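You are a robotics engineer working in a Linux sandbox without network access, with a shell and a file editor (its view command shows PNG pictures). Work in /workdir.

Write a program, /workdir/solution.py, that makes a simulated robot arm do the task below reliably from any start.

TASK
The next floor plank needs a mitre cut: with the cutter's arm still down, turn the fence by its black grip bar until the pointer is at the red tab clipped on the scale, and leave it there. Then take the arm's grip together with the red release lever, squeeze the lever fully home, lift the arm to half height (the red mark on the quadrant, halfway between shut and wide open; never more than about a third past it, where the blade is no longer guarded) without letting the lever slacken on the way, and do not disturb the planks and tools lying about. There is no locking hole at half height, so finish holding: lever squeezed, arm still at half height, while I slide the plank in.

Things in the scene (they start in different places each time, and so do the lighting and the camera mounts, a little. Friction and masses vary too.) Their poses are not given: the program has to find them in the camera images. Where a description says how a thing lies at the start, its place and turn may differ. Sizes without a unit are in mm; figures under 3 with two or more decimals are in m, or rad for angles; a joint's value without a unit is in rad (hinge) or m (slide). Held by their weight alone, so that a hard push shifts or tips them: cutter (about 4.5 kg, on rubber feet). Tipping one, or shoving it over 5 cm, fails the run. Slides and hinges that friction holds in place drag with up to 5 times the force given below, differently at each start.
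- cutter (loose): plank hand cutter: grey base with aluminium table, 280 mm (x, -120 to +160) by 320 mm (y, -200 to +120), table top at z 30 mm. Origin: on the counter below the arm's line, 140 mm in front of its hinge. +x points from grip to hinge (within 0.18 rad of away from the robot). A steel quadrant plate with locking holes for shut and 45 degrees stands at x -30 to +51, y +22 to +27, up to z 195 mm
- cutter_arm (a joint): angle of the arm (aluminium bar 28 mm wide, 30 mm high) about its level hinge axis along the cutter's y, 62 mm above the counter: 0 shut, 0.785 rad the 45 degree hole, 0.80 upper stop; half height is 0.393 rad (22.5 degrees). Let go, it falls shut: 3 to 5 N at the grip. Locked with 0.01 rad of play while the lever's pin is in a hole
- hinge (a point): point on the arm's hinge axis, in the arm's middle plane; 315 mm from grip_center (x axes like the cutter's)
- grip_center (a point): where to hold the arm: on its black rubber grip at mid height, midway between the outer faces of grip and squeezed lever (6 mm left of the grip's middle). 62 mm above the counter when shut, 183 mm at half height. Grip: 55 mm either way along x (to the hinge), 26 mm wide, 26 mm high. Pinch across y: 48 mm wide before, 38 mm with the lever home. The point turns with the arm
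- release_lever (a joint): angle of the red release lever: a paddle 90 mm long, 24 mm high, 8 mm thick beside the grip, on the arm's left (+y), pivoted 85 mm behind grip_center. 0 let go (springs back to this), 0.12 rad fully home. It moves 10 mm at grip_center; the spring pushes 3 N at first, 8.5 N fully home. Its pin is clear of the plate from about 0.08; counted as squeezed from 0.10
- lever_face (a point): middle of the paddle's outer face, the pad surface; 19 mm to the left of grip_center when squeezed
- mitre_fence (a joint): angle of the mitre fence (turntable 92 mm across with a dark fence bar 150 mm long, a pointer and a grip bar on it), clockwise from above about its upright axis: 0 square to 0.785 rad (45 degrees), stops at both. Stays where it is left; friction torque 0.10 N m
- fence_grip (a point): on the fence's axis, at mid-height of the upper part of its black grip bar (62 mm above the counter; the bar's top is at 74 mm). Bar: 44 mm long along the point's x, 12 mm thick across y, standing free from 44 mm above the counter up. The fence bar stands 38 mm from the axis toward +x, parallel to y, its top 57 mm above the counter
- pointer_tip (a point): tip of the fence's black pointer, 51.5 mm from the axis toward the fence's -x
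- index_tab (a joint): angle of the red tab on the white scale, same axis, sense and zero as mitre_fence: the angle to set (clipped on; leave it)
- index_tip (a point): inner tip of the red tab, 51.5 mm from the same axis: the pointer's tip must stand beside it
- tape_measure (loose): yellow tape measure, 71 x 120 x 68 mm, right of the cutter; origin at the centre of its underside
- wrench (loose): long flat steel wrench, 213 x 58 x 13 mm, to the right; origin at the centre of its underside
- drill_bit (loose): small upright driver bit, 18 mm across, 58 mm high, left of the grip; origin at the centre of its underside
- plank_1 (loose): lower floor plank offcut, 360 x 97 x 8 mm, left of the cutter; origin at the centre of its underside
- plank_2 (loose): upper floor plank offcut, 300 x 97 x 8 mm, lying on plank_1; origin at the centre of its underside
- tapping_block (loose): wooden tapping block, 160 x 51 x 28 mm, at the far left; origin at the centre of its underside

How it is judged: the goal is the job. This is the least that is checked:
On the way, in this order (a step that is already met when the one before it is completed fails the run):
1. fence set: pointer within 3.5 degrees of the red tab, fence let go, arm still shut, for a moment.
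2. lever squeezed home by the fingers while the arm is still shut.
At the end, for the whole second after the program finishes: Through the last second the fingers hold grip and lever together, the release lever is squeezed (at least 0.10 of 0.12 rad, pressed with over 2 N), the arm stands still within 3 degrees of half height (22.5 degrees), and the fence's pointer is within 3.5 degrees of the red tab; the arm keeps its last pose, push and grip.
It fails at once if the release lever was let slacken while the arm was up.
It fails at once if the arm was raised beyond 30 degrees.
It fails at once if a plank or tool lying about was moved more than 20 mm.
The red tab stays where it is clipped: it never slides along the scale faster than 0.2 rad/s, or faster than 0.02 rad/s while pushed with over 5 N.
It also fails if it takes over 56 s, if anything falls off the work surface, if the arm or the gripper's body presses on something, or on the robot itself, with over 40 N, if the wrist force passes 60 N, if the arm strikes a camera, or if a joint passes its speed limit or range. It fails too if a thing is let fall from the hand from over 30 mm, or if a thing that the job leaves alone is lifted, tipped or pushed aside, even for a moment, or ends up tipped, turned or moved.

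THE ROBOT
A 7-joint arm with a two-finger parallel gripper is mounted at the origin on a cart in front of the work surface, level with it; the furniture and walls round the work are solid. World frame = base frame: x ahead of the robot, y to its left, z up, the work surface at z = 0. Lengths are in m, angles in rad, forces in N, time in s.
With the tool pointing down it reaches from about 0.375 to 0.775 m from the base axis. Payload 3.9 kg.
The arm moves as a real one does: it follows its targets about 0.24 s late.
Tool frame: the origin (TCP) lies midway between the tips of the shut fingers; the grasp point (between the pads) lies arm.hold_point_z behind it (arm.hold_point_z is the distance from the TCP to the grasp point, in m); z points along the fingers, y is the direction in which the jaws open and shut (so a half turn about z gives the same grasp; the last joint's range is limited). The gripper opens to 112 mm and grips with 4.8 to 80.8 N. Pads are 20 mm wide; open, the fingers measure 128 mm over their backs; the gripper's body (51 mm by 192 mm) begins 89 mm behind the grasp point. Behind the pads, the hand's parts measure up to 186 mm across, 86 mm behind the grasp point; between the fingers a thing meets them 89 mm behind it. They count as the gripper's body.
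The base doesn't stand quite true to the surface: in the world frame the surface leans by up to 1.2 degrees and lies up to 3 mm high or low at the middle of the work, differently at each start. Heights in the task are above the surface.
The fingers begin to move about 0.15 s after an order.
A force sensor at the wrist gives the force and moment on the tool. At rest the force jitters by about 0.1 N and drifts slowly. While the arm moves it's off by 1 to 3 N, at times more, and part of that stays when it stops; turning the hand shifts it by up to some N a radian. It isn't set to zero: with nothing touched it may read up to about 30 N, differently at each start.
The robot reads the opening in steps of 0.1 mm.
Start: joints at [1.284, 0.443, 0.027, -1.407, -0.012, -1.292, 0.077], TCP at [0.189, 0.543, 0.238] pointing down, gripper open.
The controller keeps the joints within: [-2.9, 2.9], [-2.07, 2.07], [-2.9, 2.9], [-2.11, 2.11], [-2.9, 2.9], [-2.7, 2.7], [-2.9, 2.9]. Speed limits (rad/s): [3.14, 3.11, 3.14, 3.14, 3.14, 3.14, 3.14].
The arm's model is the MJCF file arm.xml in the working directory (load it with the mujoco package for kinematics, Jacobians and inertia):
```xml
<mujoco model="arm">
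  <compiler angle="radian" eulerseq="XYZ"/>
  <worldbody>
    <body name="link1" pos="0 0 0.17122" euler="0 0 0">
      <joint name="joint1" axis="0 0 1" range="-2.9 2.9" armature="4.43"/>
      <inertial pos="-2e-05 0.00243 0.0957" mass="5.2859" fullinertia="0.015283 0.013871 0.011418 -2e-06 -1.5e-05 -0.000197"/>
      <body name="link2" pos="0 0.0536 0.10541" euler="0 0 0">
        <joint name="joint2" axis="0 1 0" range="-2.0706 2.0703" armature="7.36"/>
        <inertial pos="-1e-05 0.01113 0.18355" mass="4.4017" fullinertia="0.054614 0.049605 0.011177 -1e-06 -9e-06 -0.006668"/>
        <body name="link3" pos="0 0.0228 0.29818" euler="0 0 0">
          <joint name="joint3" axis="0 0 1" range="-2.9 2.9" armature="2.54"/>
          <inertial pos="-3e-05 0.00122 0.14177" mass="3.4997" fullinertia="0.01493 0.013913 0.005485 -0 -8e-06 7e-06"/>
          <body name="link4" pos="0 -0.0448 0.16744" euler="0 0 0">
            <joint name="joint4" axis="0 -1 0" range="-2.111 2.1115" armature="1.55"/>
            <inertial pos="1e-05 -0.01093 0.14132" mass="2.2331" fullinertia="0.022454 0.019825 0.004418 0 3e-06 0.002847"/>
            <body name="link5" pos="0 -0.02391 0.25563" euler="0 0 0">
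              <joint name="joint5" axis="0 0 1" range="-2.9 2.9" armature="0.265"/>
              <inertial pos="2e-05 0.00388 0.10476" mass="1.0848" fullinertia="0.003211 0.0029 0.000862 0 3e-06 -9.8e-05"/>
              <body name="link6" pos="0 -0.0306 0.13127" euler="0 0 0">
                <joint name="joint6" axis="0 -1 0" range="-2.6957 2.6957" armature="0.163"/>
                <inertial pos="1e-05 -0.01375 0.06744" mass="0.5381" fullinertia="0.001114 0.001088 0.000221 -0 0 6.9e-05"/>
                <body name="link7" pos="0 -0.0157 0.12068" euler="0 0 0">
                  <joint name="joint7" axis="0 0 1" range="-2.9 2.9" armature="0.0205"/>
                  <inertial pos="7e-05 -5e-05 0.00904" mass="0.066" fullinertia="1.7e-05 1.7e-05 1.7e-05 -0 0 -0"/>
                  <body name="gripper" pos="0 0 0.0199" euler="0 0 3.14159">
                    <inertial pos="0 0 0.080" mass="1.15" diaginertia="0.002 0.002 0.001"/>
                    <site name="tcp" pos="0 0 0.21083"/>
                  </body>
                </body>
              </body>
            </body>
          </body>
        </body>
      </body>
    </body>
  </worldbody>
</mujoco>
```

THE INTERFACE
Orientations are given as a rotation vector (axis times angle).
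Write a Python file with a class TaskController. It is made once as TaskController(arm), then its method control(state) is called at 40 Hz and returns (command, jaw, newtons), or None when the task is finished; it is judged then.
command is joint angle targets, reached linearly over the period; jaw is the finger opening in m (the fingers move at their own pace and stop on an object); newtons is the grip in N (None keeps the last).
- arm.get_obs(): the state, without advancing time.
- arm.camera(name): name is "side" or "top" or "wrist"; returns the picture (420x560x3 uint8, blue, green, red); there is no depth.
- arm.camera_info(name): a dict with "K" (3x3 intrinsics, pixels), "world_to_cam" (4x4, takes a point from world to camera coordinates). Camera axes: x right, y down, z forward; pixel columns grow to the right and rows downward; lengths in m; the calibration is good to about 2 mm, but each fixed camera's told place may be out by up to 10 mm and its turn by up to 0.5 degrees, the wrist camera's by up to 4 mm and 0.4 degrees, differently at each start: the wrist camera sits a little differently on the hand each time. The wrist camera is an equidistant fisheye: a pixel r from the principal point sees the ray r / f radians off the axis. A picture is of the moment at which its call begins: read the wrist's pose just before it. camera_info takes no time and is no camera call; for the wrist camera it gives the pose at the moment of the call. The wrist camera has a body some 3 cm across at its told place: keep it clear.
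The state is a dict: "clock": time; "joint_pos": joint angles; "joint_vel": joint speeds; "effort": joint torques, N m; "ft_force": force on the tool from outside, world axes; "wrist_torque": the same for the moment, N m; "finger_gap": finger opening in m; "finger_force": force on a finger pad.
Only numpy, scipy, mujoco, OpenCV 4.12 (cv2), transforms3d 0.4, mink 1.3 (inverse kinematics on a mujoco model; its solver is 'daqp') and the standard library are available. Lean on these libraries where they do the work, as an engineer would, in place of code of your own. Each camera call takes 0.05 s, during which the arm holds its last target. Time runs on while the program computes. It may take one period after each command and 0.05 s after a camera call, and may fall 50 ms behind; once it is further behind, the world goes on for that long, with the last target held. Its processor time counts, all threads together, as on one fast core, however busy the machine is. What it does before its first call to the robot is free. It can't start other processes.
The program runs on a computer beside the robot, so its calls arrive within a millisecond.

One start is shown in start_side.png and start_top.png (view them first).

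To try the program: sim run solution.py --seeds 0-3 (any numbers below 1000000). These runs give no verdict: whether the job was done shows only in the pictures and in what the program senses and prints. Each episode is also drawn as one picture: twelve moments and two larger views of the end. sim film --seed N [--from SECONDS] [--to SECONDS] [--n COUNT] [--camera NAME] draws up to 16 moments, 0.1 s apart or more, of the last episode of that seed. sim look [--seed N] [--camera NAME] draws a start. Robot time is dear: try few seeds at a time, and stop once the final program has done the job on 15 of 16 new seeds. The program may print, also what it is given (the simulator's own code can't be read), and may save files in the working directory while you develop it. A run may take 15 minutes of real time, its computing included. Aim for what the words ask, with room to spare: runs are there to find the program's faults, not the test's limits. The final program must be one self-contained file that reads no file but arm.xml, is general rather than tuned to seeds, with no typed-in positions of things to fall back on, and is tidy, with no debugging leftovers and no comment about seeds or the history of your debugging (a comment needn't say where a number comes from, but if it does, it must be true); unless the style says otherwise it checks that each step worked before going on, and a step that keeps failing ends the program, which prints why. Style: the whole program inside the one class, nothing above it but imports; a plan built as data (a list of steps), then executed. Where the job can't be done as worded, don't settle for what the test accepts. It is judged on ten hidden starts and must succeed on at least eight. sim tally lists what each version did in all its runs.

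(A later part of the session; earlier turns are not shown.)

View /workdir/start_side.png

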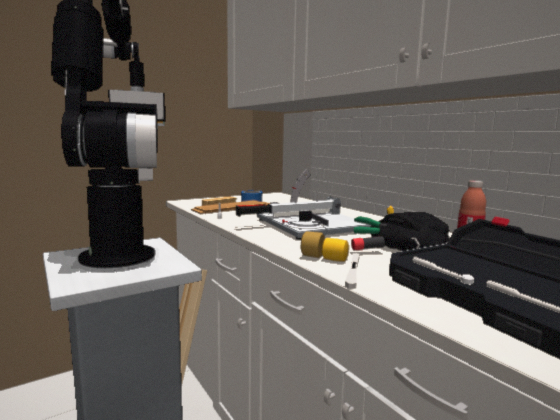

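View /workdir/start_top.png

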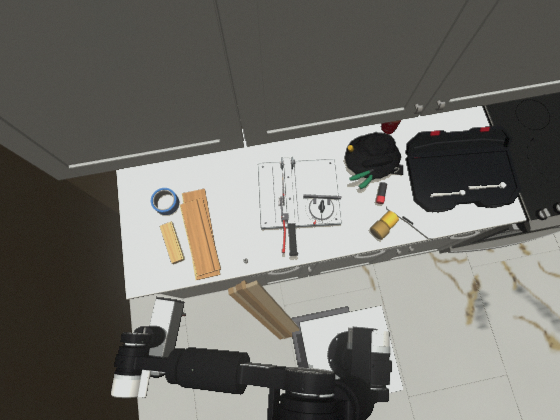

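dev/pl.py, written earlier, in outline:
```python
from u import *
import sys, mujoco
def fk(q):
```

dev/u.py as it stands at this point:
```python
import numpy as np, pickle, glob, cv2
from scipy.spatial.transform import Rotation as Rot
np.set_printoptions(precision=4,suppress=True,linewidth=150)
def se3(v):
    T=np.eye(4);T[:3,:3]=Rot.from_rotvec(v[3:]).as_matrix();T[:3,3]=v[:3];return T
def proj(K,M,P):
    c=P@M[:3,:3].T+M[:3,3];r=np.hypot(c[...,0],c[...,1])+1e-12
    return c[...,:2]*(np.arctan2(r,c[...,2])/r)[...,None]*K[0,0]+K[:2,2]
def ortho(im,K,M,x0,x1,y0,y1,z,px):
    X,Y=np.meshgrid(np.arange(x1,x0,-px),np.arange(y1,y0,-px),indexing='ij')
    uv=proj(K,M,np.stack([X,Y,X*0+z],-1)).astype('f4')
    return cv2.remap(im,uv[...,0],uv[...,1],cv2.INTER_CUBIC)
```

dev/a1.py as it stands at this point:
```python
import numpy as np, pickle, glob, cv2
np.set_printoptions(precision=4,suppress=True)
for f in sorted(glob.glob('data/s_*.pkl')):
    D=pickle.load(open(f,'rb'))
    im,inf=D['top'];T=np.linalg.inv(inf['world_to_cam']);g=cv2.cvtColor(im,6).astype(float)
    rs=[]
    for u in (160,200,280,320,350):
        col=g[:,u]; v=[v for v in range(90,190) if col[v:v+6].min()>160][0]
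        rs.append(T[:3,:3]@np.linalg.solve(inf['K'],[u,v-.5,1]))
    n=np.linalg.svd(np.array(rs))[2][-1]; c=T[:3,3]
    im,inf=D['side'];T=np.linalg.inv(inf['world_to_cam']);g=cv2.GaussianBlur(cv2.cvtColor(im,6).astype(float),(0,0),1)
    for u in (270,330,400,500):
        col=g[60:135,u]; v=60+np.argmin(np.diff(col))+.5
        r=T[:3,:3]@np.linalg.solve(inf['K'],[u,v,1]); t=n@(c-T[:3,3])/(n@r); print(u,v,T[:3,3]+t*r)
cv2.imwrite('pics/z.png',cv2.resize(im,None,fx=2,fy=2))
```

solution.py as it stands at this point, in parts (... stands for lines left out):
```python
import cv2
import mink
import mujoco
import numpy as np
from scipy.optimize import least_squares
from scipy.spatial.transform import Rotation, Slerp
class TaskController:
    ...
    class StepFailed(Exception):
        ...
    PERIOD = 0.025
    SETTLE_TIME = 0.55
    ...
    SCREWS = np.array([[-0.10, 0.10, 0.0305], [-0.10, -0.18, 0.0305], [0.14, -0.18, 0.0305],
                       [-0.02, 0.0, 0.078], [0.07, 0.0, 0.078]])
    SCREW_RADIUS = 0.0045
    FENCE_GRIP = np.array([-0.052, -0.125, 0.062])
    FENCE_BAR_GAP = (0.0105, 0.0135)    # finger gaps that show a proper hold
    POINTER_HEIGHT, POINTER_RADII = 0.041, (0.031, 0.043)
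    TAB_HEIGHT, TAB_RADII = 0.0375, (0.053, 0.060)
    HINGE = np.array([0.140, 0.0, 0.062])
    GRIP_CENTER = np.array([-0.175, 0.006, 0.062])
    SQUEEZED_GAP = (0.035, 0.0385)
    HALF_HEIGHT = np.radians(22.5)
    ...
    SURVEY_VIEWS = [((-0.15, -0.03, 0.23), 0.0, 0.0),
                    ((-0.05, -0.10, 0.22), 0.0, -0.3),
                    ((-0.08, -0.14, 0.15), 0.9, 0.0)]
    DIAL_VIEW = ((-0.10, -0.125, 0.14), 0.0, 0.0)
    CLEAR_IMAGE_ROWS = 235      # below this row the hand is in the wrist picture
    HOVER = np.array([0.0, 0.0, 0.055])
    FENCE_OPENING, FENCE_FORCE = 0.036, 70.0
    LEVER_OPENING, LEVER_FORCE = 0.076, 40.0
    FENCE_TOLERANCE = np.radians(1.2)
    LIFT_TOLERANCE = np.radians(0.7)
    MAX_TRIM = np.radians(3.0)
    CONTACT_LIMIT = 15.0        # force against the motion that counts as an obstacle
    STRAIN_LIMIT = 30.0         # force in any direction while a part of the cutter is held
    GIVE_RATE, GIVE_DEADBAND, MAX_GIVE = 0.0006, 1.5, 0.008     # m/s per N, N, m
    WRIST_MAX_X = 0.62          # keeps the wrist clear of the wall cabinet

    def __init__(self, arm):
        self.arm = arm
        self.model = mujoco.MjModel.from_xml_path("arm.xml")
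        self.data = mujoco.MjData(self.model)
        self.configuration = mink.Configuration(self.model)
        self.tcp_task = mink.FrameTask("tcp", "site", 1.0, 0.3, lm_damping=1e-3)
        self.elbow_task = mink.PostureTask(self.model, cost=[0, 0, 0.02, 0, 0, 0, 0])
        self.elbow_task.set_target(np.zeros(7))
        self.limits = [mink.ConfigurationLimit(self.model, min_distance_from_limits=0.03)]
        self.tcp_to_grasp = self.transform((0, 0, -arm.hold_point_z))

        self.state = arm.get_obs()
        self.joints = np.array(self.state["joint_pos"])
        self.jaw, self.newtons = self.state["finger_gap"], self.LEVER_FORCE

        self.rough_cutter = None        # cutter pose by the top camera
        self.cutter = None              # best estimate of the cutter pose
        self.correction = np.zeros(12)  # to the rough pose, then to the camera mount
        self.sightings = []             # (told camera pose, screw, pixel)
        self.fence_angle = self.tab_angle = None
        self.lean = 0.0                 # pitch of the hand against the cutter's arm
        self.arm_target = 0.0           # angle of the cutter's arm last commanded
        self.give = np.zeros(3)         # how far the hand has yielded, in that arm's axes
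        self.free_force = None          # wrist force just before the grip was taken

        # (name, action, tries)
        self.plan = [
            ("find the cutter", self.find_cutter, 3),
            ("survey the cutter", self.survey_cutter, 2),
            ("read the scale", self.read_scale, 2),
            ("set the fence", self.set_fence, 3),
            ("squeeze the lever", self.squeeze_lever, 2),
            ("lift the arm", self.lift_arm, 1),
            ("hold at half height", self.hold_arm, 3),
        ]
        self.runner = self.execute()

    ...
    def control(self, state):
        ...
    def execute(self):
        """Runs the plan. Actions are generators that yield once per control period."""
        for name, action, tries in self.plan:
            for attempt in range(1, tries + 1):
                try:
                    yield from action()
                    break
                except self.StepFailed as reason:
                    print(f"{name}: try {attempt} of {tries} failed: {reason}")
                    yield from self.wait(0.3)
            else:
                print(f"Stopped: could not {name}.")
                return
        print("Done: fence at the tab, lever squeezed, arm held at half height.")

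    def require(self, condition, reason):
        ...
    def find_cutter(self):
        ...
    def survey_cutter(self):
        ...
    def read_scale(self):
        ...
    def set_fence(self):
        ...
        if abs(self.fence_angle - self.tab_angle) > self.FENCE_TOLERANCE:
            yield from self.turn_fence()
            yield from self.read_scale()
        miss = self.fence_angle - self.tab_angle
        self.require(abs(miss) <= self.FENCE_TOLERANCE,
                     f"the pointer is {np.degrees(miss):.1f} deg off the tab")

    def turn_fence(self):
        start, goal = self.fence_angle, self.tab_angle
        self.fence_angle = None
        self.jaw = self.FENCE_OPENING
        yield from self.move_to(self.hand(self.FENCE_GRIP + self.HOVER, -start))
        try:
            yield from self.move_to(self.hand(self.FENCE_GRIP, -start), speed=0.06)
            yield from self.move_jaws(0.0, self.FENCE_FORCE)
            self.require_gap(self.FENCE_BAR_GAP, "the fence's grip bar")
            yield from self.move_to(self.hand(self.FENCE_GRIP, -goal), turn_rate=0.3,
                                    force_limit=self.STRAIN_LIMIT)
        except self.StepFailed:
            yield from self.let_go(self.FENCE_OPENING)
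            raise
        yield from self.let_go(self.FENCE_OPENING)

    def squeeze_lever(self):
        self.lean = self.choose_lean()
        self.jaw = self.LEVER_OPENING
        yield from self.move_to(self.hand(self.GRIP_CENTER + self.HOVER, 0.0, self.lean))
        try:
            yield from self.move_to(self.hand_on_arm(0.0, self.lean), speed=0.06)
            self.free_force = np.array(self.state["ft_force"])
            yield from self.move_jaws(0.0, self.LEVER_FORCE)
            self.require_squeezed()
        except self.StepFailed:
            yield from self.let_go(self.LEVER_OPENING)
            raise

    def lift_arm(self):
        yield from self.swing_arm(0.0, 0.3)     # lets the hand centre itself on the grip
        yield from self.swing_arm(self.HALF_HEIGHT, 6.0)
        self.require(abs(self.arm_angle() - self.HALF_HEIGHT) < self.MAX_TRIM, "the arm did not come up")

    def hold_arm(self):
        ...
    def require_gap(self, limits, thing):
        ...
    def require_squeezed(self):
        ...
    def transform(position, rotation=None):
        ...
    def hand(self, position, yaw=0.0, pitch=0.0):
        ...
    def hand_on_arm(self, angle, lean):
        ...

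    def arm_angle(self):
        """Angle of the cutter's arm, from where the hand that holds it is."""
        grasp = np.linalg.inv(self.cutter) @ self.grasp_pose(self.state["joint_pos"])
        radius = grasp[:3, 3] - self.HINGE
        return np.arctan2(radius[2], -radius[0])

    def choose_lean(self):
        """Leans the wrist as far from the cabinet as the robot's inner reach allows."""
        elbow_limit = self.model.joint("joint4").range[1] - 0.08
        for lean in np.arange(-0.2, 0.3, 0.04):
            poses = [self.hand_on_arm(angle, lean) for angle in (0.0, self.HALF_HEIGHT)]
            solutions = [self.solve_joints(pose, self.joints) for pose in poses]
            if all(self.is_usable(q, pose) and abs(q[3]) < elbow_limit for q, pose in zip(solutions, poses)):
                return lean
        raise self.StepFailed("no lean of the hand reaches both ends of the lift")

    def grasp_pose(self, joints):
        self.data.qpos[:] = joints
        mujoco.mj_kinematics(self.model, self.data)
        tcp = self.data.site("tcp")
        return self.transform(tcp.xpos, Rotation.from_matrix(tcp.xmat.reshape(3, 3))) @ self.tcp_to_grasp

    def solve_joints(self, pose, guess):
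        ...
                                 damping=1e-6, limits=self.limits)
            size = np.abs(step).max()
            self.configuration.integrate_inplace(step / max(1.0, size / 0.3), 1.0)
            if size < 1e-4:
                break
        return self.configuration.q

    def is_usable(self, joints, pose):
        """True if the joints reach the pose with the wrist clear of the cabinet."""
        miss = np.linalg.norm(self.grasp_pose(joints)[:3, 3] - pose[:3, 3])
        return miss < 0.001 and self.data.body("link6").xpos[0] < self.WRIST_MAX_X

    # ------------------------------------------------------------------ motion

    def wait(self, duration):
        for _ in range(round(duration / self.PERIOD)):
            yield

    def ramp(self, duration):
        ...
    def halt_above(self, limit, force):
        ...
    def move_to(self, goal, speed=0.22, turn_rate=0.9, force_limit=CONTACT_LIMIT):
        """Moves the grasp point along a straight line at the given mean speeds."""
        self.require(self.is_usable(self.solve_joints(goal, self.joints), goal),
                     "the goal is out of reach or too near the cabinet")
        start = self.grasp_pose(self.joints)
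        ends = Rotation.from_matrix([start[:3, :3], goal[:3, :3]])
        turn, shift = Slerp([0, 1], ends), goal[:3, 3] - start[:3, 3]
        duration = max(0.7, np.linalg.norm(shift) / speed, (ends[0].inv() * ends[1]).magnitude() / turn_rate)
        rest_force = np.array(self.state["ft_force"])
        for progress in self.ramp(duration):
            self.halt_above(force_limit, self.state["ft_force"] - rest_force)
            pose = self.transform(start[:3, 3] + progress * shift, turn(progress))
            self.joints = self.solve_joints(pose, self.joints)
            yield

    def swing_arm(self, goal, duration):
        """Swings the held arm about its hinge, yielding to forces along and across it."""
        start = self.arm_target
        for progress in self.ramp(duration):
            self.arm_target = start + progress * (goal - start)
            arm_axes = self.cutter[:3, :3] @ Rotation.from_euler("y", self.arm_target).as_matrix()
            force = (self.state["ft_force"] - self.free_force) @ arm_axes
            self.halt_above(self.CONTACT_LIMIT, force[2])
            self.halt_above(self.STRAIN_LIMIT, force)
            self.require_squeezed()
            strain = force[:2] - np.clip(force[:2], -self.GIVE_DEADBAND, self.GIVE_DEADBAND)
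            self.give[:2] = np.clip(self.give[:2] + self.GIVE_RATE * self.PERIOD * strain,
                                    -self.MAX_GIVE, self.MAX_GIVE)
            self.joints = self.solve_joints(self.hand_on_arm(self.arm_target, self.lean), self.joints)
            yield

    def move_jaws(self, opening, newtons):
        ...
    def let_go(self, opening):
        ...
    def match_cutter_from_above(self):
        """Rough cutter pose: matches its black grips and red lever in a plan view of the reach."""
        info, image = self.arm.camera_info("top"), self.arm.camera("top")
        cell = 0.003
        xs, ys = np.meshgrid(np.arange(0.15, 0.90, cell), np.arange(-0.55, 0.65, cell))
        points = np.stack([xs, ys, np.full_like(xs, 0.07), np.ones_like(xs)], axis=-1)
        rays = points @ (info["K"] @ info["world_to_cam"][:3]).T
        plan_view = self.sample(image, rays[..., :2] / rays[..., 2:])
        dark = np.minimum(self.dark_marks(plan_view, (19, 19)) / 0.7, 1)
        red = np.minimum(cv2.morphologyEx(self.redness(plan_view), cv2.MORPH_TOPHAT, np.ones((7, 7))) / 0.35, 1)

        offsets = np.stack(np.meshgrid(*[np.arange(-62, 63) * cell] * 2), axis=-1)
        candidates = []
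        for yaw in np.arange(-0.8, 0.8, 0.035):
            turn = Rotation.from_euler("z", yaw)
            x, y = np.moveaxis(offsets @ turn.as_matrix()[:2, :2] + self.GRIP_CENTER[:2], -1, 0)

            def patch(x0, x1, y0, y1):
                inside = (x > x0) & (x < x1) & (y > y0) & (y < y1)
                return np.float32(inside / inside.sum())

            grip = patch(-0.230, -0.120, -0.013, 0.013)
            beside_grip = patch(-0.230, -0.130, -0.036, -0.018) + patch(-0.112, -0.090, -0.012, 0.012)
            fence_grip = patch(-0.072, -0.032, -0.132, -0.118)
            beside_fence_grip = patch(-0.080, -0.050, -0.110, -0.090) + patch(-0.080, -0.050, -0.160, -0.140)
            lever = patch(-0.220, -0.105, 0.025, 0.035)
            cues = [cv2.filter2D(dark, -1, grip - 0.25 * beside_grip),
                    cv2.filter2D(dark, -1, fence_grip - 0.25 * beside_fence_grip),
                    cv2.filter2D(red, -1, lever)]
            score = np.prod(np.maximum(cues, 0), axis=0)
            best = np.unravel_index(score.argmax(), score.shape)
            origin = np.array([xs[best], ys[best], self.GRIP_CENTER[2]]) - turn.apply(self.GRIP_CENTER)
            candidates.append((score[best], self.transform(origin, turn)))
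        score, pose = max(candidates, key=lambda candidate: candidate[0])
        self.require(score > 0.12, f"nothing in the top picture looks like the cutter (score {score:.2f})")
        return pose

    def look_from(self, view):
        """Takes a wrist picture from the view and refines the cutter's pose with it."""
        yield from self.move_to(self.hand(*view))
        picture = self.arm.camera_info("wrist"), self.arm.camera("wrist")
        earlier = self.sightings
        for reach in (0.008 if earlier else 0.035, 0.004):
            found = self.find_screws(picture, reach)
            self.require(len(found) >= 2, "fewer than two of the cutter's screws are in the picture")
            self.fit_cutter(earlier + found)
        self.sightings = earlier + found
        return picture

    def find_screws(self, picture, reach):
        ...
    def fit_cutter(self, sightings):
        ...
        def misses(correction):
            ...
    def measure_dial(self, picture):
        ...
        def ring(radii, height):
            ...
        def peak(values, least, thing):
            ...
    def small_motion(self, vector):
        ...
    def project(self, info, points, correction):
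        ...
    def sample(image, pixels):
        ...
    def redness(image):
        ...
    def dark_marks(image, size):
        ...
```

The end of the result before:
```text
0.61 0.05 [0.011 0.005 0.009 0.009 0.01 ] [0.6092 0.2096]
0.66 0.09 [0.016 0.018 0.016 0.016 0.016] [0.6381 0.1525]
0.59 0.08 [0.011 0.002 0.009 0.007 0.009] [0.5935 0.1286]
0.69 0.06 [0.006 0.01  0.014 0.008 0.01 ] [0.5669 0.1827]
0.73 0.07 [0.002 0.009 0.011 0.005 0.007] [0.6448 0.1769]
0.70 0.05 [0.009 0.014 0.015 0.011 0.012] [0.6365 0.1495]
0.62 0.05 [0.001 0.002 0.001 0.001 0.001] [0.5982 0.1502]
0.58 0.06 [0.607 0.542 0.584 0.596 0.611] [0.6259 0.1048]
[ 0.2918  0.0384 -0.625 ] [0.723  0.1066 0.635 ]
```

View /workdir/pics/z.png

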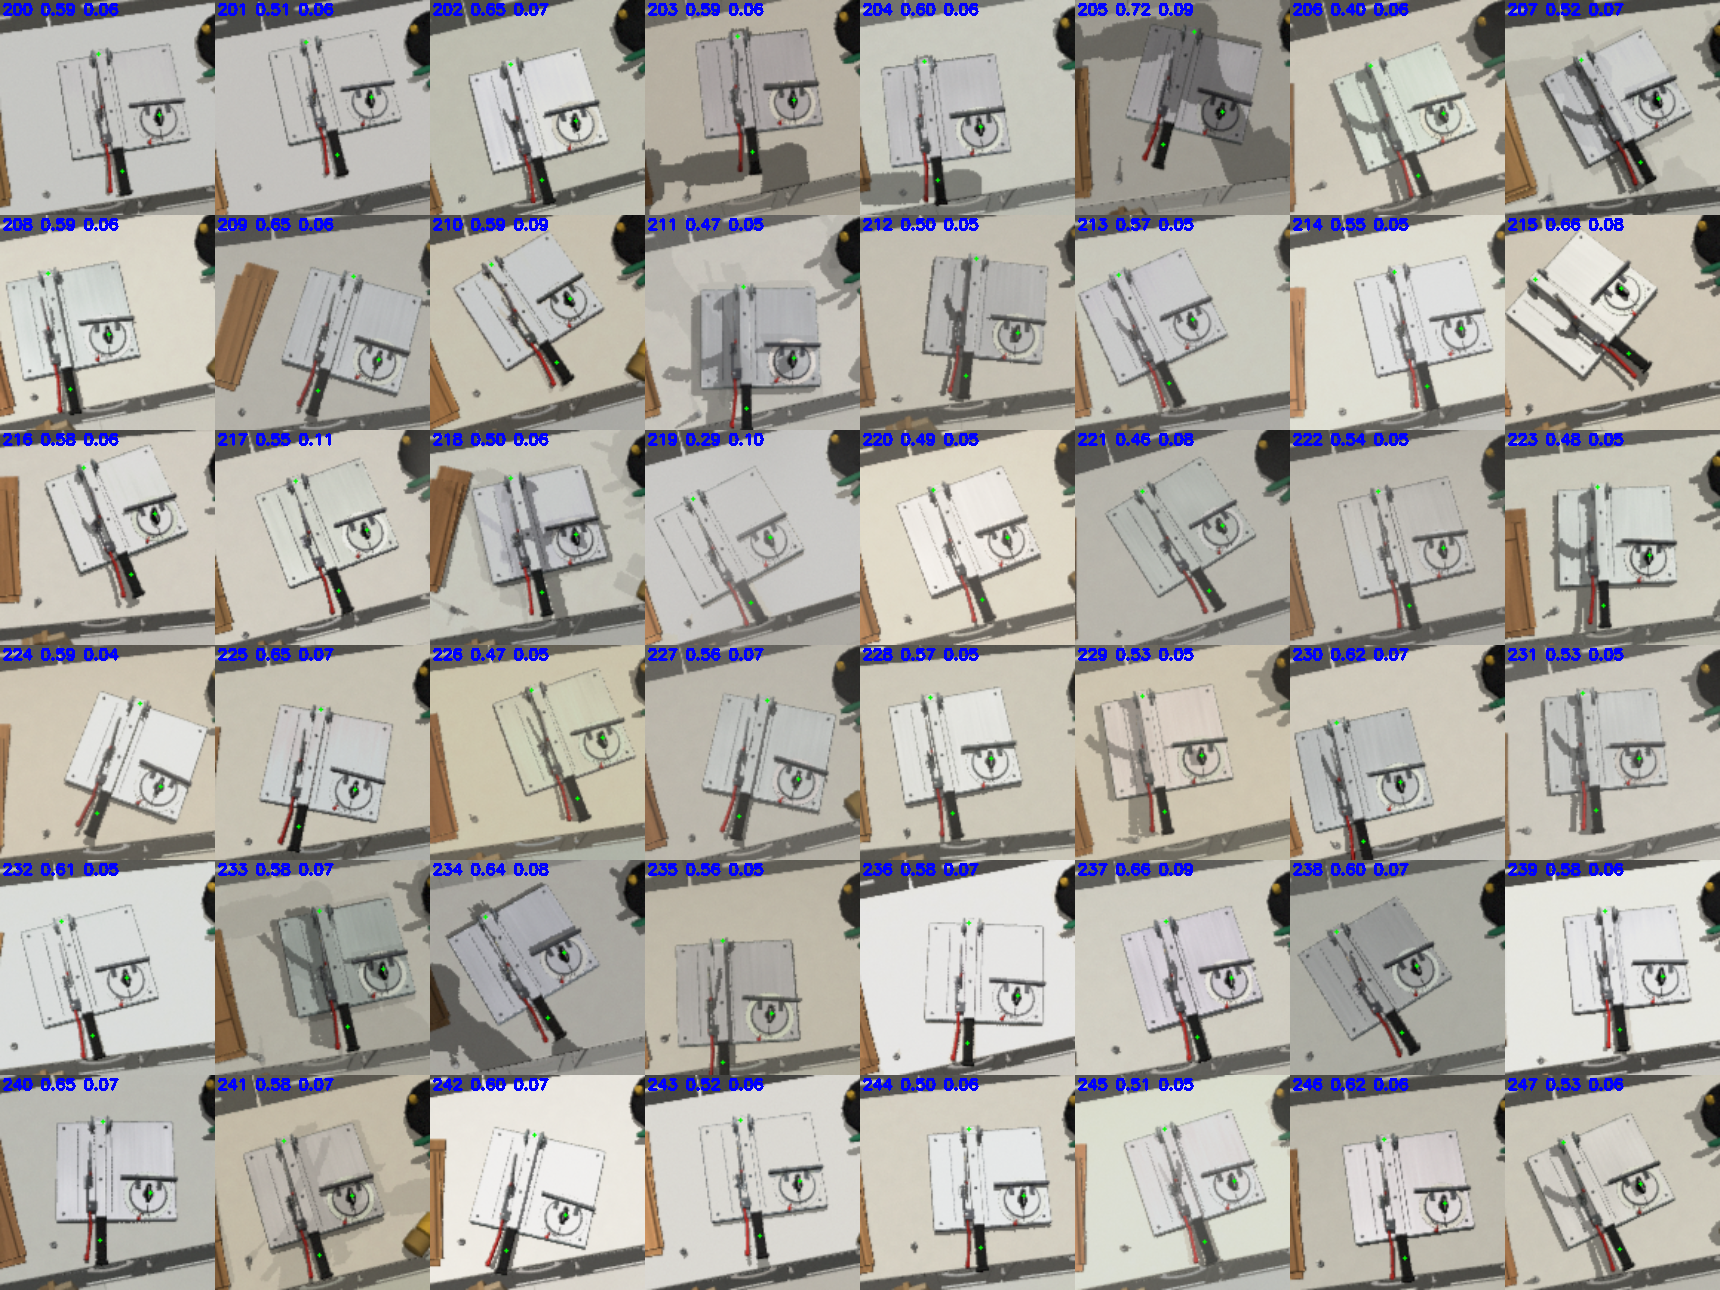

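```bash
cd /workdir; cat solution.py dev/wrap.txt > dev/t.py; sim run dev/t.py --seeds 100,205,215,219,224,235; python dev/au.py 6
```

View /workdir/pics/z.png

```text
seed 100: ran (31.23 s, 0.33 s of it while the program computed)
  peaks (forces smoothed over 0.04 s; joint_speed as a share of its limit): {'wrist_N': 16.29, 'joint_speed': 0.55}
  printed:
    pointer at 7.2 deg, tab at 32.9 deg
    pointer at 32.8 deg, tab at 32.9 deg
    arm at 22.5 deg, fingers 36.8 mm apart
    Done: fence at the tab, lever squeezed, arm held at half height.
    corr [-0.0035  0.0186 -0.001  -0.0073  0.0089  0.0259 -0.0001  0.0024  0.0006  0.0016 -0.0021  0.0072] lean -0.2 n 17 C [ 0.6321  0.1227 -0.001 ] -0.4941415324529478
seed 205: ran (22.87 s, 0.28 s of it while the program computed)
  peaks (forces smoothed over 0.04 s; joint_speed as a share of its limit): {'wrist_N': 17.95, 'joint_speed': 0.52}
  printed:
    pointer at 3.0 deg, tab at 24.6 deg
    pointer at 24.2 deg, tab at 24.5 deg
    lift the arm: try 1 of 1 failed: the hand met a force of 16 N
    Stopped: could not lift the arm.
    corr [ 0.0029  0.0039 -0.0003  0.0012 -0.0038  0.0365 -0.0018 -0.0021 -0.003   0.0022 -0.0027  0.0068] lean -0.2 n 15 C [ 0.6419  0.1414 -0.0003] -0.3784632348948082
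seed 215: ran (9.34 s, 0.29 s of it while the program computed)
  peaks (forces smoothed over 0.04 s; joint_speed as a share of its limit): {'wrist_N': 1.26, 'joint_speed': 0.23}
  printed:
    survey the cutter: try 1 of 2 failed: the goal is out of reach or too near the cabinet
    survey the cutter: try 2 of 2 failed: the goal is out of reach or too near the cabinet
    Stopped: could not survey the cutter.
    corr [ 0.0028 -0.0084 -0.0029  0.0037  0.0183 -0.0203  0.     -0.0003 -0.0001 -0.0019  0.0002  0.0038] lean 0.0 n 6 C [ 0.6038  0.2022 -0.0029] 0.684705475160857
seed 219: ran (31.62 s, 0.27 s of it while the program computed)
  peaks (forces smoothed over 0.04 s; joint_speed as a share of its limit): {'wrist_N': 13.48, 'joint_speed': 0.43}
  printed:
    pointer at 1.5 deg, tab at 36.7 deg
    pointer at 36.3 deg, tab at 36.6 deg
    arm at 22.5 deg, fingers 36.8 mm apart
    Done: fence at the tab, lever squeezed, arm held at half height.
    corr [ 0.0062 -0.0085 -0.0027  0.0076  0.0032  0.0112  0.     -0.0001 -0.0026 -0.     -0.0016  0.0063] lean 2.7755575615628914e-17 n 15 C [ 0.5791  0.2095 -0.0027] 0.22619111405954503
seed 224: ran (31.25 s, 0.38 s of it while the program computed)
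  peaks (forces smoothed over 0.04 s; joint_speed as a share of its limit): {'wrist_N': 9.5, 'joint_speed': 0.55}
  printed:
    pointer at 5.6 deg, tab at 33.6 deg
    pointer at 33.1 deg, tab at 33.6 deg
    arm at 22.4 deg, fingers 36.8 mm apart
    Done: fence at the tab, lever squeezed, arm held at half height.
    corr [ 0.013  -0.0012 -0.0008 -0.0096  0.0147  0.0069  0.0021  0.0029  0.0007  0.0051 -0.0009  0.0006] lean -0.16 n 17 C [ 0.592   0.1089 -0.0008] -0.47815238908125485
seed 235: ran (30.63 s, 0.38 s of it while the program computed)
  peaks (forces smoothed over 0.04 s; joint_speed as a share of its limit): {'wrist_N': 13.14, 'joint_speed': 0.52}
  printed:
    pointer at 6.4 deg, tab at 28.5 deg
    pointer at 27.8 deg, tab at 28.5 deg
    arm at 22.5 deg, fingers 36.8 mm apart
    Done: fence at the tab, lever squeezed, arm held at half height.
    corr [-0.0142 -0.0013  0.0028  0.0124  0.0124  0.0367 -0.0031  0.0011 -0.0015  0.0017 -0.0032  0.0093] lean 0.040000000000000036 n 16 C [0.5304 0.2072 0.0028] -0.0982430375399793
seed 100 drawn, picture: /workdir/pics/film_29_100.png
seed 205 drawn, picture: /workdir/pics/film_29_205.png
seed 215 drawn, picture: /workdir/pics/film_29_215.png
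seed 219 drawn, picture: /workdir/pics/film_29_219.png
seed 224 drawn, picture: /workdir/pics/film_29_224.png
seed 235 drawn, picture: /workdir/pics/film_29_235.png
6 run
Traceback (most recent call last):
  File "/workdir/dev/au.py", line 35, in <module>
    print('C',C[:2,3].round(3),'yaw %.2f'%np.arctan2(C[1,0],C[0,0]),'shift px',[float(s[1]) for s in sh],'slip px',slip.round(1),'side %.1f(%.2f)'%(aa[np.nanargmax(sc)],np.nanmax(sc)),'max %.1f last1s %.2f'%(max(ang),np.ptp(ang[-40:])),'gap %.1f minF %.0f'%(max(l[0]['finger_gap'] for l in LL)*1e3,min(l[0]['finger_force'] for l in LL)),'wristx %.3f'%wx,'res %.2f/%.2f n%d'%(np.median(e),e.max(),len(e)),'lean %.2f'%D['lean'])
                                                                                                                                                                                                                ~~~^^^^^
ValueError: max() iterable argument is empty
```

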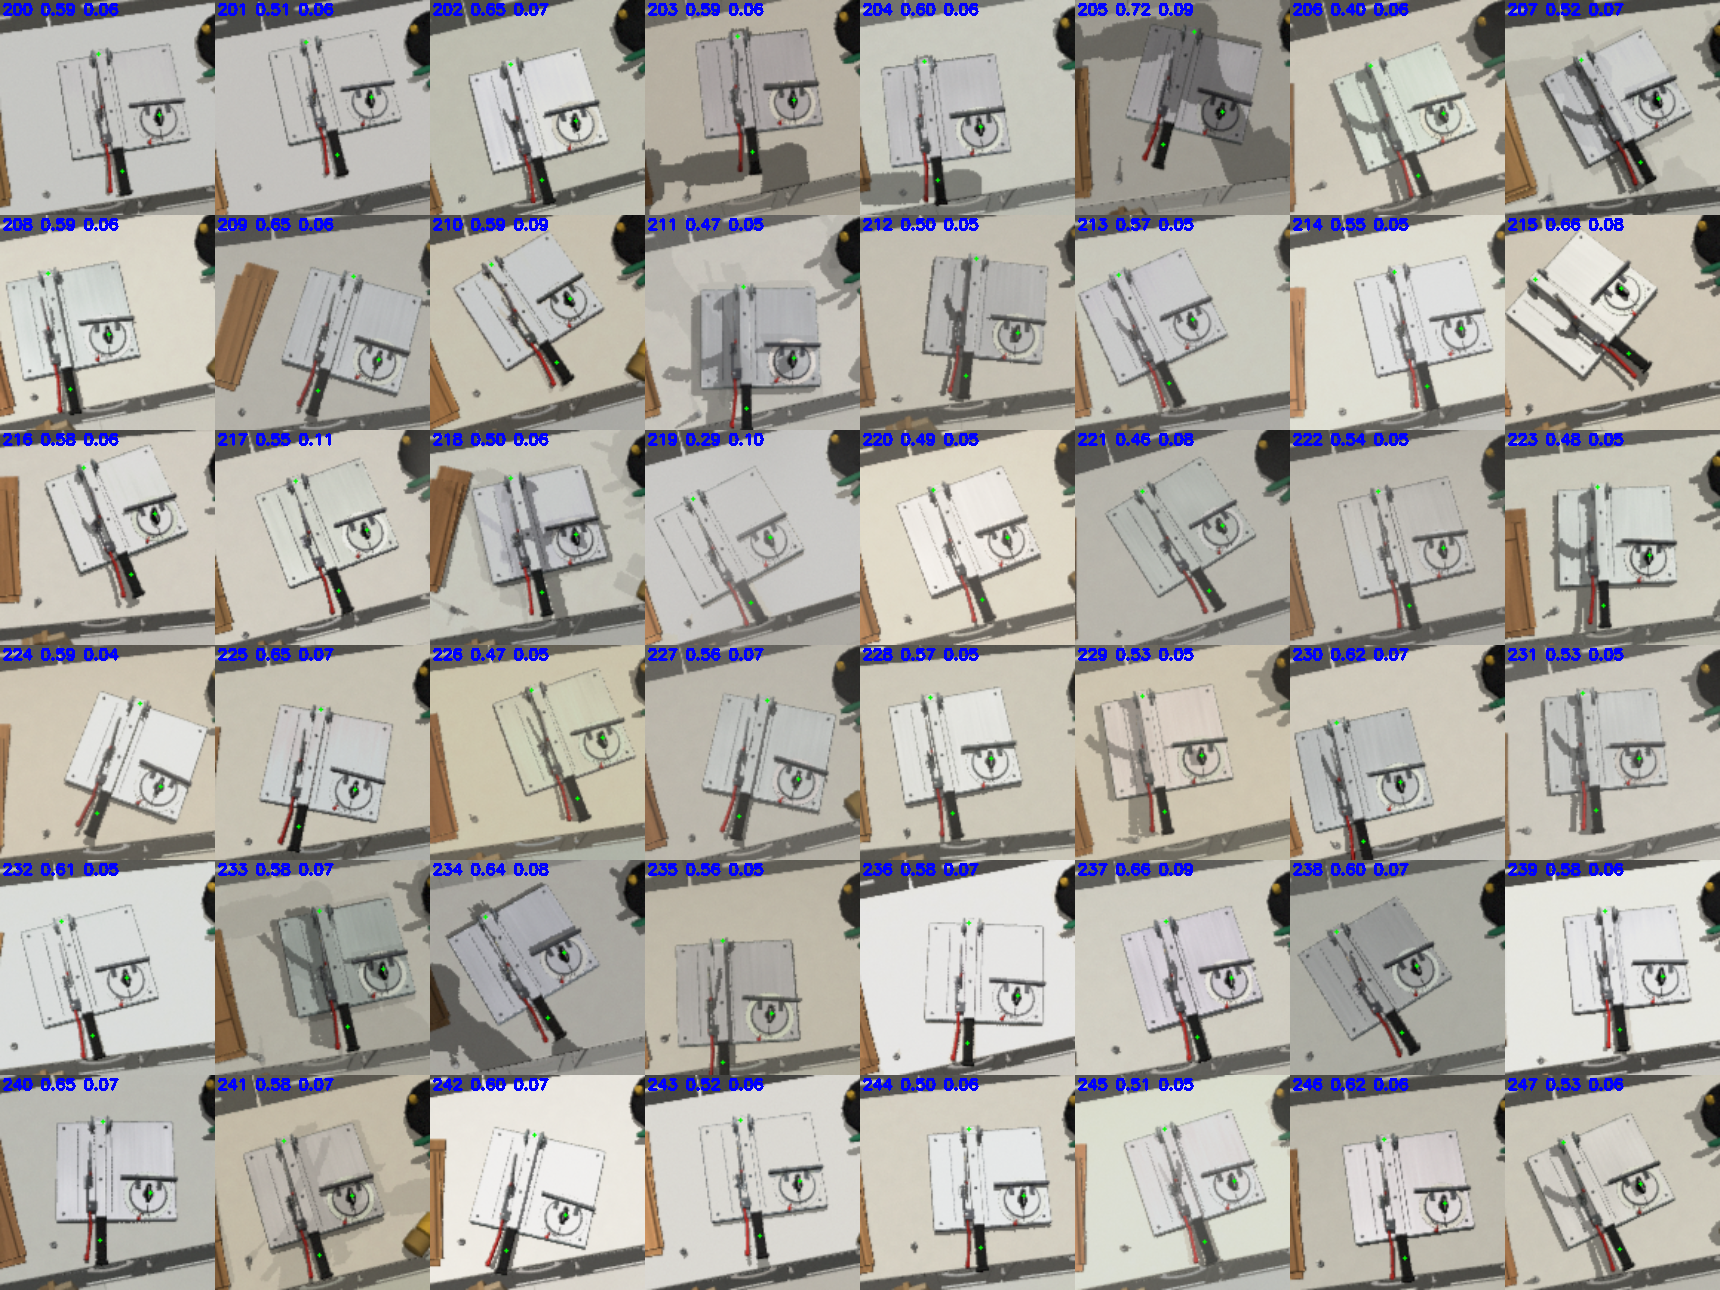

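```bash
cd /workdir; cat > dev/b2.py <<'E'
from pl import *
np.set_printoptions(precision=1,linewidth=200)
fs=sorted(glob.glob('data/r_*.pkl'))
for i,f in enumerate(fs):
    D=pickle.load(open(f,'rb'));L=D['log'];C=D['C'];Ci=np.linalg.inv(C)
    tl=[m[1] for m in D['marks'] if m[0]=='lift the arm']
    if not tl:continue
    F0=[l[0]['ft_force'] for l in L if l[0]['finger_gap']>.0755 and l[0]['clock']<tl[0]][-1]
    LL=[l for l in L if l[0]['clock']>tl[0]];F=np.array([(l[0]['ft_force']-F0)@C[:3,:3] for l in LL])
    print(i-len(fs),C[:2,3]*1e3,F.min(0),F.max(0))
    if abs(C[0,3]-.6419)<2e-4:
        bad=i-len(fs)
        for l in LL[::3]:print('   %.2f'%l[0]['clock'],(l[0]['joint_pos']-l[1])*1e3,l[0]['effort'],(Ci@fk(l[0]['joint_pos']))[:3,3]*1e3,(Ci@fk(l[1]))[:3,3]*1e3,(l[0]['ft_force']-F0)@C[:3,:3],l[0]['finger_gap']*1e3)
        W=[p for p in D['pics'] if p[0]=='wrist'][-2:]
        cv2.imwrite('pics/z2.png',cv2.resize(np.hstack([w[2][:300,130:430] for w in W]),None,fx=2.5,fy=2.5))
E
python dev/b2.py
```

View /workdir/pics/z2.png

```text
-15 [646.5 139.5] [-1.9 -4.1 -4.8] [14.6  6.   1.4]
-14 [601.  215.2] [  0.3 -11.3  -7.1] [15.2 -4.5  3.5]
-13 [646.5 139.5] [-7.1 -6.  -5.9] [14.4  8.2  1.3]
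-12 [586.8 132.2] [ -5.8 -13.2  -6. ] [8.1 5.8 0.4]
-11 [568.  191.9] [-5.7 -7.7 -6. ] [ 3.1 11.2 -1.6]
-10 [650.  179.9] [-5.8 -5.  -7.3] [4.9 5.9 3.8]
-9 [646.9 149.4] [-7.9 -8.8 -5.8] [15.   6.6  1.3]
-8 [597.2 151.4] [-5.9 -9.2 -6.9] [ 3.8 10.5  5.1]
-5 [641.9 141.4] [-5.7 -7.1  5. ] [ 2.8  3.3 16.8]
   19.75 [ 0.9 -0.1  1.6 -0.8 -2.3  0.6  1.3] [ -4.6 -15.1   1.    4.8  -1.4   1.1   0.2] [-175.7    6.7   61.8] [-175.     5.9   62. ] [ 2.5 -6.9  5.3] 36.844
   19.82 [ 1.3  0.1  1.6 -0.4 -2.3  0.4  1.6] [ -4.7 -15.2   1.    4.7  -1.4   1.1   0.2] [-175.7    6.7   61.8] [-174.9    5.7   62. ] [ 2.5 -6.7  5.3] 36.844
   19.90 [ 1.8  0.4  1.6 -0.  -2.3  0.1  1.9] [ -5.2 -15.5   1.    4.5  -1.4   1.1   0.2] [-175.7    6.7   61.8] [-174.8    5.4   62. ] [ 2.5 -7.1  5.2] 36.844
   19.98 [ 2.2  0.6  1.6  0.4 -2.2 -0.2  2.3] [ -6.  -16.    1.    4.1  -1.4   1.2   0.1] [-175.7    6.7   61.8] [-174.7    5.2   62. ] [ 2.6 -7.1  5.2] 36.844
   20.05 [ 2.6  0.8  1.6  0.8 -2.2 -0.4  2.6] [ -6.9 -16.6   1.    3.5  -1.4   1.3   0. ] [-175.7    6.7   61.8] [-174.7    5.    62. ] [ 2.5 -7.   5. ] 36.844
   20.12 [ 3.   1.   1.6  1.2 -2.2 -0.7  3. ] [ -7.8 -17.2   1.    2.9  -1.4   1.4  -0.1] [-175.7    6.7   61.8] [-174.6    4.7   62. ] [ 2.3 -6.7  5.2] 36.844
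   20.20 [ 3.1  1.1  1.7  1.3 -2.1 -0.7  3.2] [ -6.8 -17.9   1.    2.7  -1.4   1.5  -0.2] [-175.7    6.6   61.8] [-174.5    4.6   62. ] [ 1.2 -4.3  7.5] 36.844
   20.27 [ 3.   1.2  1.7  1.4 -2.1 -0.7  3.3] [ -8.3 -18.5   1.    2.3  -1.4   1.6  -0.3] [-175.7    6.6   61.8] [-174.5    4.5   62. ] [-0.6 -3.   8.5] 36.844
   20.35 [ 3.   1.2  1.8  1.5 -2.1 -0.7  3.3] [ -8.7 -19.    1.    1.9  -1.4   1.6  -0.4] [-175.7    6.6   61.8] [-174.5    4.4   62. ] [-1.3 -2.2  9.2] 36.844
   20.43 [ 3.   1.2  1.8  1.4 -2.  -0.7  3.3] [ -9.  -19.3   1.    1.6  -1.5   1.7  -0.4] [-175.7    6.6   61.8] [-174.5    4.4   62. ] [-1.6 -1.7  9.9] 36.844
   20.50 [ 3.   1.2  1.8  1.4 -2.  -0.7  3.3] [ -9.2 -19.5   1.    1.4  -1.5   1.7  -0.5] [-175.7    6.5   61.8] [-174.5    4.4   62. ] [-1.9 -1.3 10. ] 36.844
   20.57 [ 3.   1.2  1.8  1.4 -2.1 -0.6  3.4] [ -9.3 -19.6   1.    1.3  -1.5   1.8  -0.5] [-175.7    6.5   61.8] [-174.5    4.4   62. ] [-1.9 -0.9 10.4] 36.844
   20.65 [ 3.1  1.3  1.8  1.1 -2.7 -0.2  4. ] [ -9.4 -19.7   1.    1.2  -1.5   1.8  -0.5] [-175.7    6.5   61.8] [-174.5    4.4   62.1] [-1.7 -1.  10.4] 36.844
   20.73 [ 3.3  1.5  1.8  0.5 -4.   0.7  5.6] [ -9.4 -19.8   1.    1.3  -1.4   1.8  -0.6] [-175.7    6.5   61.8] [-174.5    4.4   62.3] [-2.  -0.7 10.4] 36.844
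   20.80 [ 3.7  1.8  1.8 -0.5 -6.1  2.1  7.9] [ -9.7 -20.2   1.    1.7  -1.2   1.6  -0.7] [-175.7    6.5   61.8] [-174.5    4.4   62.5] [-2.3 -0.7 10.5] 36.844
   20.88 [ 4.2  2.2  1.8 -1.8 -8.8  4.  10.6] [-10.1 -20.7   1.    2.5  -0.7   1.4  -0.8] [-175.7    6.5   61.8] [-174.6    4.4   62.9] [-3.  -0.2 11. ] 36.721999999999994
   20.95 [  4.8   2.7   1.9  -3.3 -12.2   6.4  13.4] [-10.7 -21.6   1.    3.7   0.2   1.   -1. ] [-175.7    6.5   61.7] [-174.6    4.4   63.4] [-4.5  0.2 11.3] 36.721999999999994
   21.02 [  5.3   3.5   1.9  -5.  -15.9   9.3  16.2] [-11.3 -22.9   1.    5.4   0.9   0.4  -1.1] [-175.7    6.5   61.7] [-174.8    4.4   63.9] [-4.7  0.7 12.1] 36.721999999999994
   21.10 [  5.8   4.1   1.8  -7.1 -18.9  12.9  19.1] [-10.3 -24.6   1.    7.6   1.3  -0.4  -1.2] [-175.7    6.5   61.7] [-174.8    4.4   64.5] [-2.1  1.8 14.4] 36.721999999999994
   21.18 [-0.5 -0.  -0.   0.3  1.6 -0.  -2.2] [ -9.5 -26.    1.1   8.5   1.6  -1.3  -1.2] [-175.7    6.5   61.7] [-175.7    6.5   61.7] [-1.3  2.3 16.6] 36.721999999999994
   21.25 [-0.7 -0.  -0.   0.4  2.3 -0.1 -2.8] [ -6.  -21.4   2.2   7.3   0.5  -0.6  -0.9] [-175.7    6.5   61.7] [-175.7    6.5   61.7] [-1.2  1.8 16.7] 36.721999999999994
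   21.32 [-0.7 -0.  -0.   0.4  2.3 -0.1 -2.8] [ -3.4 -18.9   2.9   5.7  -1.    0.2  -0.2] [-175.7    6.5   61.7] [-175.7    6.5   61.7] [-1.1  1.4 16.5] 36.721999999999994
   21.40 [-0.7 -0.  -0.   0.4  2.3 -0.1 -1.7] [ -2.1 -17.5   3.4   4.6  -2.2   0.7  -0. ] [-175.7    6.5   61.7] [-175.7    6.5   61.7] [-0.7  1.3 16.3] 36.721999999999994
-4 [579.1 209.5] [-5.3 -9.1 -5.7] [ 3.7 10.1  6.5]
-3 [632.1 122.7] [-6.5 -5.7 -7.6] [16.4  5.4  6.3]
-2 [592.  108.9] [-7.1 -4.9 -6.6] [9.5 6.  8.8]
-1 [530.4 207.2] [ -5.8 -10.3  -6.2] [ 6.3  6.  11.1]
```

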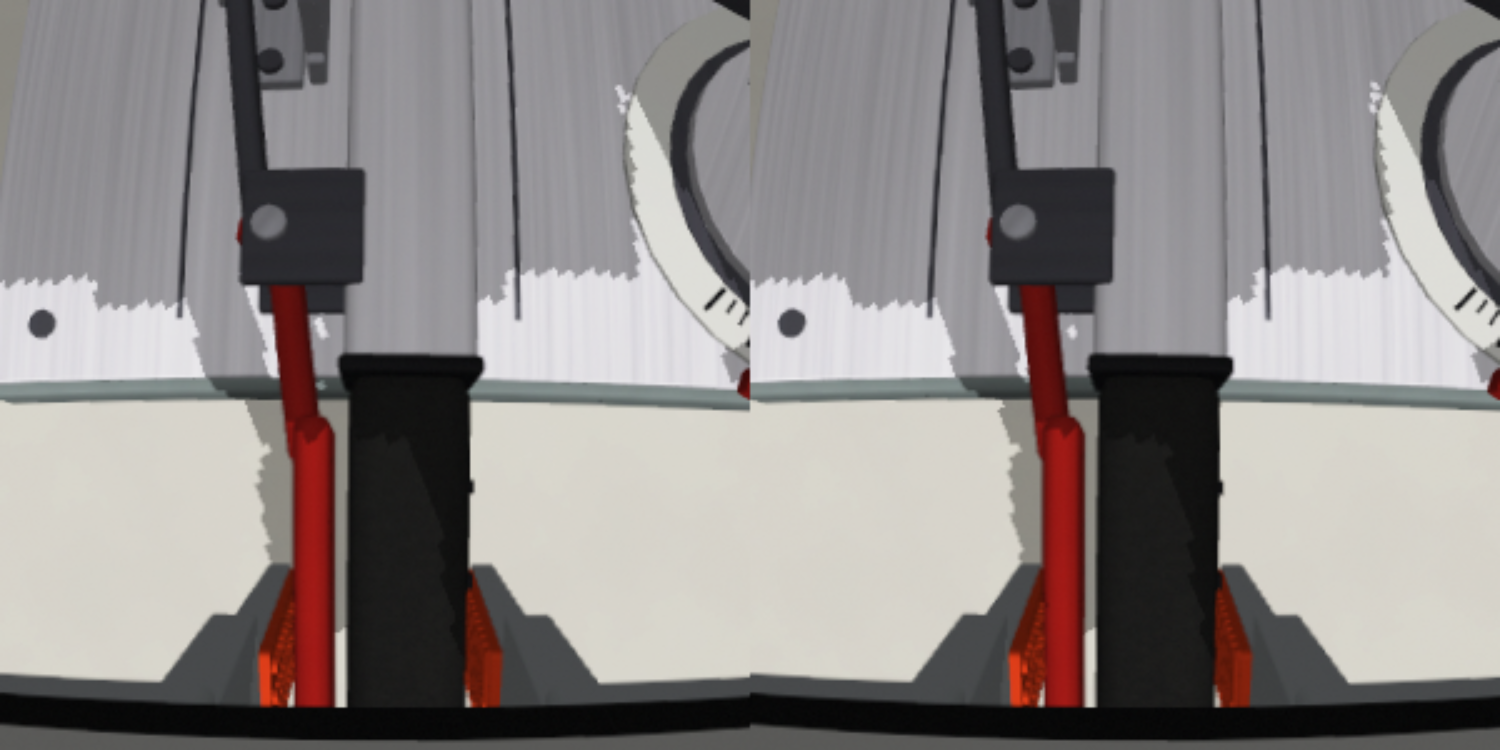

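```bash
cd /workdir; cat > dev/ed2.py <<'E'
s=open('solution.py').read()
def rep(a,b):
    global s
    assert s.count(a)==1,a
    s=s.replace(a,b)
def between(a,b,new):
    global s
    i=s.index(a);j=s.index(b,i);s=s[:i]+new+s[j:]
rep('self.lift_arm, 1','self.lift_arm, 2')
rep("STRAIN_LIMIT = 30.0","STRAIN_LIMIT = 35.0")
rep("        yield from self.swing_arm(0.0, 0.3)     # lets the hand centre itself on the grip\n","        self.arm_target = self.arm_angle()\n")
rep("self.halt_above(self.CONTACT_LIMIT, force[2])","self.halt_above(self.CONTACT_LIMIT, min(force[2], 0.0))     # the arm will not rise")
rep("np.arange(-0.8, 0.8, 0.035)","np.arange(-1.0, 1.0, 0.035)")
between("    def turn_fence","        except self.StepFailed",'''    def turn_fence(self):
        """Turns the fence to the tab, with the hand as upright as the cabinet allows."""
        start, goal = self.fence_angle, self.tab_angle
        above, taken, turned = self.first_reachable(
            [self.hand(self.FENCE_GRIP + self.HOVER, -start, lean),
             self.hand(self.FENCE_GRIP, -start, lean),
             self.hand(self.FENCE_GRIP, -goal, lean)] for lean in np.arange(0.0, -0.35, -0.04))
        self.fence_angle = None
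        self.jaw = self.FENCE_OPENING
        yield from self.move_to(above)
        try:
            yield from self.move_to(taken, speed=0.06)
            yield from self.move_jaws(0.0, self.FENCE_FORCE)
            self.require_gap(self.FENCE_BAR_GAP, "the fence's grip bar")
            yield from self.move_to(turned, turn_rate=0.3, force_limit=self.STRAIN_LIMIT)
''')
between("        above, taken, turned","        self.fence_angle = None",'''
        def poses(lean):
            return [self.hand(self.FENCE_GRIP + self.HOVER, -start, lean),
                    self.hand(self.FENCE_GRIP, -start, lean),
                    self.hand(self.FENCE_GRIP, -goal, lean)]

        above, taken, turned = poses(self.first_reachable(np.arange(0.0, -0.35, -0.04), poses))
''')
rep('''        self.lean = self.choose_lean()
''','''        """Pinches grip and lever, with the wrist as far from the cabinet as the reach allows."""
        self.lean = self.first_reachable(
            np.arange(-0.2, 0.3, 0.04),
            lambda lean: [self.hand_on_arm(angle, lean) for angle in (0.0, self.HALF_HEIGHT)])
''')
between("    def choose_lean","    def grasp_pose",'''    def first_reachable(self, options, poses):
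        """The first option for which the hand can take all of poses(option)."""
        for option in options:
            if all(self.is_reachable(pose) for pose in poses(option)):
                return option
        raise self.StepFailed("the place is out of reach or too near the cabinet")

    def is_reachable(self, pose):
        """True if the hand gets there with bend to spare in the elbow and clear of the cabinet."""
        joints = self.solve_joints(pose, self.joints)
        miss = np.linalg.norm(self.grasp_pose(joints)[:3, 3] - pose[:3, 3])
        return (miss < 0.001 and abs(joints[3]) < self.model.joint("joint4").range[1] - 0.08
                and self.data.body("link6").xpos[0] < self.WRIST_MAX_X)

''')
between("    def is_usable","    # ------------------------------------------------------------------ motion","")
rep('''        self.require(self.is_usable(self.solve_joints(goal, self.joints), goal),
                     "the goal is out of reach or too near the cabinet")
''','')
rep('''        yield from self.move_to(self.hand(*view))
''','''
        def poses(setback):
            return [self.transform((-setback, 0, 0)) @ self.hand(*view)]

        yield from self.move_to(*poses(self.first_reachable(np.arange(0.0, 0.08, 0.01), poses)))
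''')
rep('"""Takes a wrist picture from the view and refines the cutter\'s pose with it."""','"""Takes a wrist picture, set back from the cabinet if need be, and refines the cutter\'s pose."""')
open('solution.py','w').write(s)
E
python dev/ed2.py; cat > dev/b3.py <<'E'
from u import *
import sys;sys.path.insert(0,'.')
from solution import TaskController
class A:
    hold_point_z=.0115
    def get_obs(s):return dict(joint_pos=np.array([.4,.4,0,-1.7,0,-1,.4]),finger_gap=.1)
c=TaskController(A());bad=0;n=0
for x in (.50,.53,.57,.61,.65,.68):
  for y in (.08,.16,.24):
    row=[]
    for yaw in (-.7,-.35,0,.35,.7):
        c.cutter=se3(np.r_[x,y,0,0,.015,0])@se3(np.r_[0,0,0,0,0,yaw]);r=[]
        def fr(o,p):
            try:return c.first_reachable(o,p)
            except c.StepFailed:return np.nan
        sb=np.max([fr(np.arange(0,.08,.01),lambda s:[c.transform((-s,0,0))@c.hand(*v)]) for v in c.SURVEY_VIEWS+[c.DIAL_VIEW]])
        fl=fr(np.arange(0,-.35,-.04),lambda l:[c.hand(c.FENCE_GRIP+c.HOVER,0,l),c.hand(c.FENCE_GRIP,0,l),c.hand(c.FENCE_GRIP,-.7,l)])
        gl=fr(np.arange(-.2,.3,.04),lambda l:[c.hand_on_arm(a,l) for a in (0,.393)])
        row.append('%4.2f %5.2f %5.2f'%(sb,fl,gl))
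    print(x,y,' | '.join(row))
E
python dev/b3.py
python - <<'E'
import sys;sys.path[:0]=['dev','.']
from u import *
from solution import TaskController
inf=pickle.load(open(sorted(glob.glob('data/s_*.pkl'))[0],'rb'))['top'][1]
print([D['C'][:2,3].round(2).tolist() for D in (pickle.load(open(f,'rb')) for f in sorted(glob.glob('data/r_*.pkl')))])
E
```

```text
0.5 0.08  nan   nan  0.08 |  nan   nan  0.24 |  nan  0.00   nan | 0.00  0.00   nan | 0.00  0.00   nan
0.5 0.16  nan   nan -0.20 |  nan   nan  0.12 |  nan  0.00  0.24 | 0.00  0.00  0.28 | 0.00  0.00  0.28
0.5 0.24  nan   nan -0.20 |  nan   nan -0.08 | 0.00  0.00  0.08 | 0.00  0.00  0.16 | 0.00  0.00  0.16
0.53 0.08  nan   nan -0.04 |  nan  0.00  0.16 | 0.00  0.00  0.20 | 0.00  0.00  0.24 | 0.00  0.00  0.20
0.53 0.16  nan   nan -0.20 | 0.00  0.00  0.04 | 0.00  0.00  0.16 | 0.00  0.00  0.20 | 0.00  0.00  0.16
0.53 0.24 0.00  0.00 -0.20 | 0.00  0.00 -0.16 | 0.00  0.00  0.04 | 0.00  0.00  0.08 | 0.00  0.00  0.08
0.57 0.08 0.00  0.00 -0.20 | 0.00  0.00  0.00 | 0.00  0.00  0.08 | 0.00  0.00  0.12 | 0.00  0.00  0.00
0.57 0.16 0.00  0.00 -0.20 | 0.00  0.00 -0.12 | 0.00  0.00  0.04 | 0.00  0.00  0.08 | 0.00  0.00  0.00
0.57 0.24 0.00  0.00 -0.20 | 0.00  0.00 -0.20 | 0.00  0.00 -0.08 | 0.00  0.00  0.00 | 0.00  0.00 -0.04
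0.61 0.08 0.00  0.00 -0.20 | 0.00  0.00 -0.12 | 0.00  0.00  0.00 | 0.00  0.00 -0.04 | 0.03 -0.16 -0.20
0.61 0.16 0.00  0.00 -0.20 | 0.00  0.00 -0.20 | 0.00  0.00 -0.08 | 0.00  0.00 -0.04 | 0.03 -0.16 -0.16
0.61 0.24 0.00  0.00 -0.20 | 0.00  0.00 -0.20 | 0.00  0.00 -0.16 | 0.00  0.00 -0.12 | 0.03 -0.16 -0.20
0.65 0.08 0.00  0.00 -0.20 | 0.00  0.00 -0.20 | 0.00  0.00 -0.12 | 0.02 -0.12 -0.16 | 0.07 -0.32 -0.20
0.65 0.16 0.00  0.00 -0.20 | 0.00  0.00 -0.20 | 0.00  0.00 -0.16 | 0.01 -0.12 -0.16 | 0.07 -0.32 -0.20
0.65 0.24 0.00  0.00 -0.20 | 0.00  0.00 -0.20 | 0.00  0.00 -0.20 | 0.01 -0.12 -0.20 | 0.07 -0.32 -0.20
0.68 0.08 0.00  0.00   nan | 0.00  0.00 -0.20 | 0.00 -0.08 -0.20 | 0.05 -0.20 -0.20 |  nan   nan -0.20
0.68 0.16 0.00  0.00   nan | 0.00  0.00 -0.20 | 0.00 -0.08 -0.20 | 0.04 -0.20 -0.20 |  nan   nan -0.20
0.68 0.24 0.00  0.00 -0.20 | 0.00  0.00 -0.20 | 0.00 -0.04 -0.20 | 0.04 -0.20 -0.20 |  nan   nan -0.20
[[0.65, 0.14], [0.6, 0.22], [0.65, 0.14], [0.59, 0.13], [0.57, 0.19], [0.65, 0.18], [0.65, 0.15], [0.6, 0.15], [0.8, -0.47], [0.6, 0.2], [0.64, 0.14], [0.58, 0.21], [0.63, 0.12], [0.59, 0.11], [0.53, 0.21]]
```

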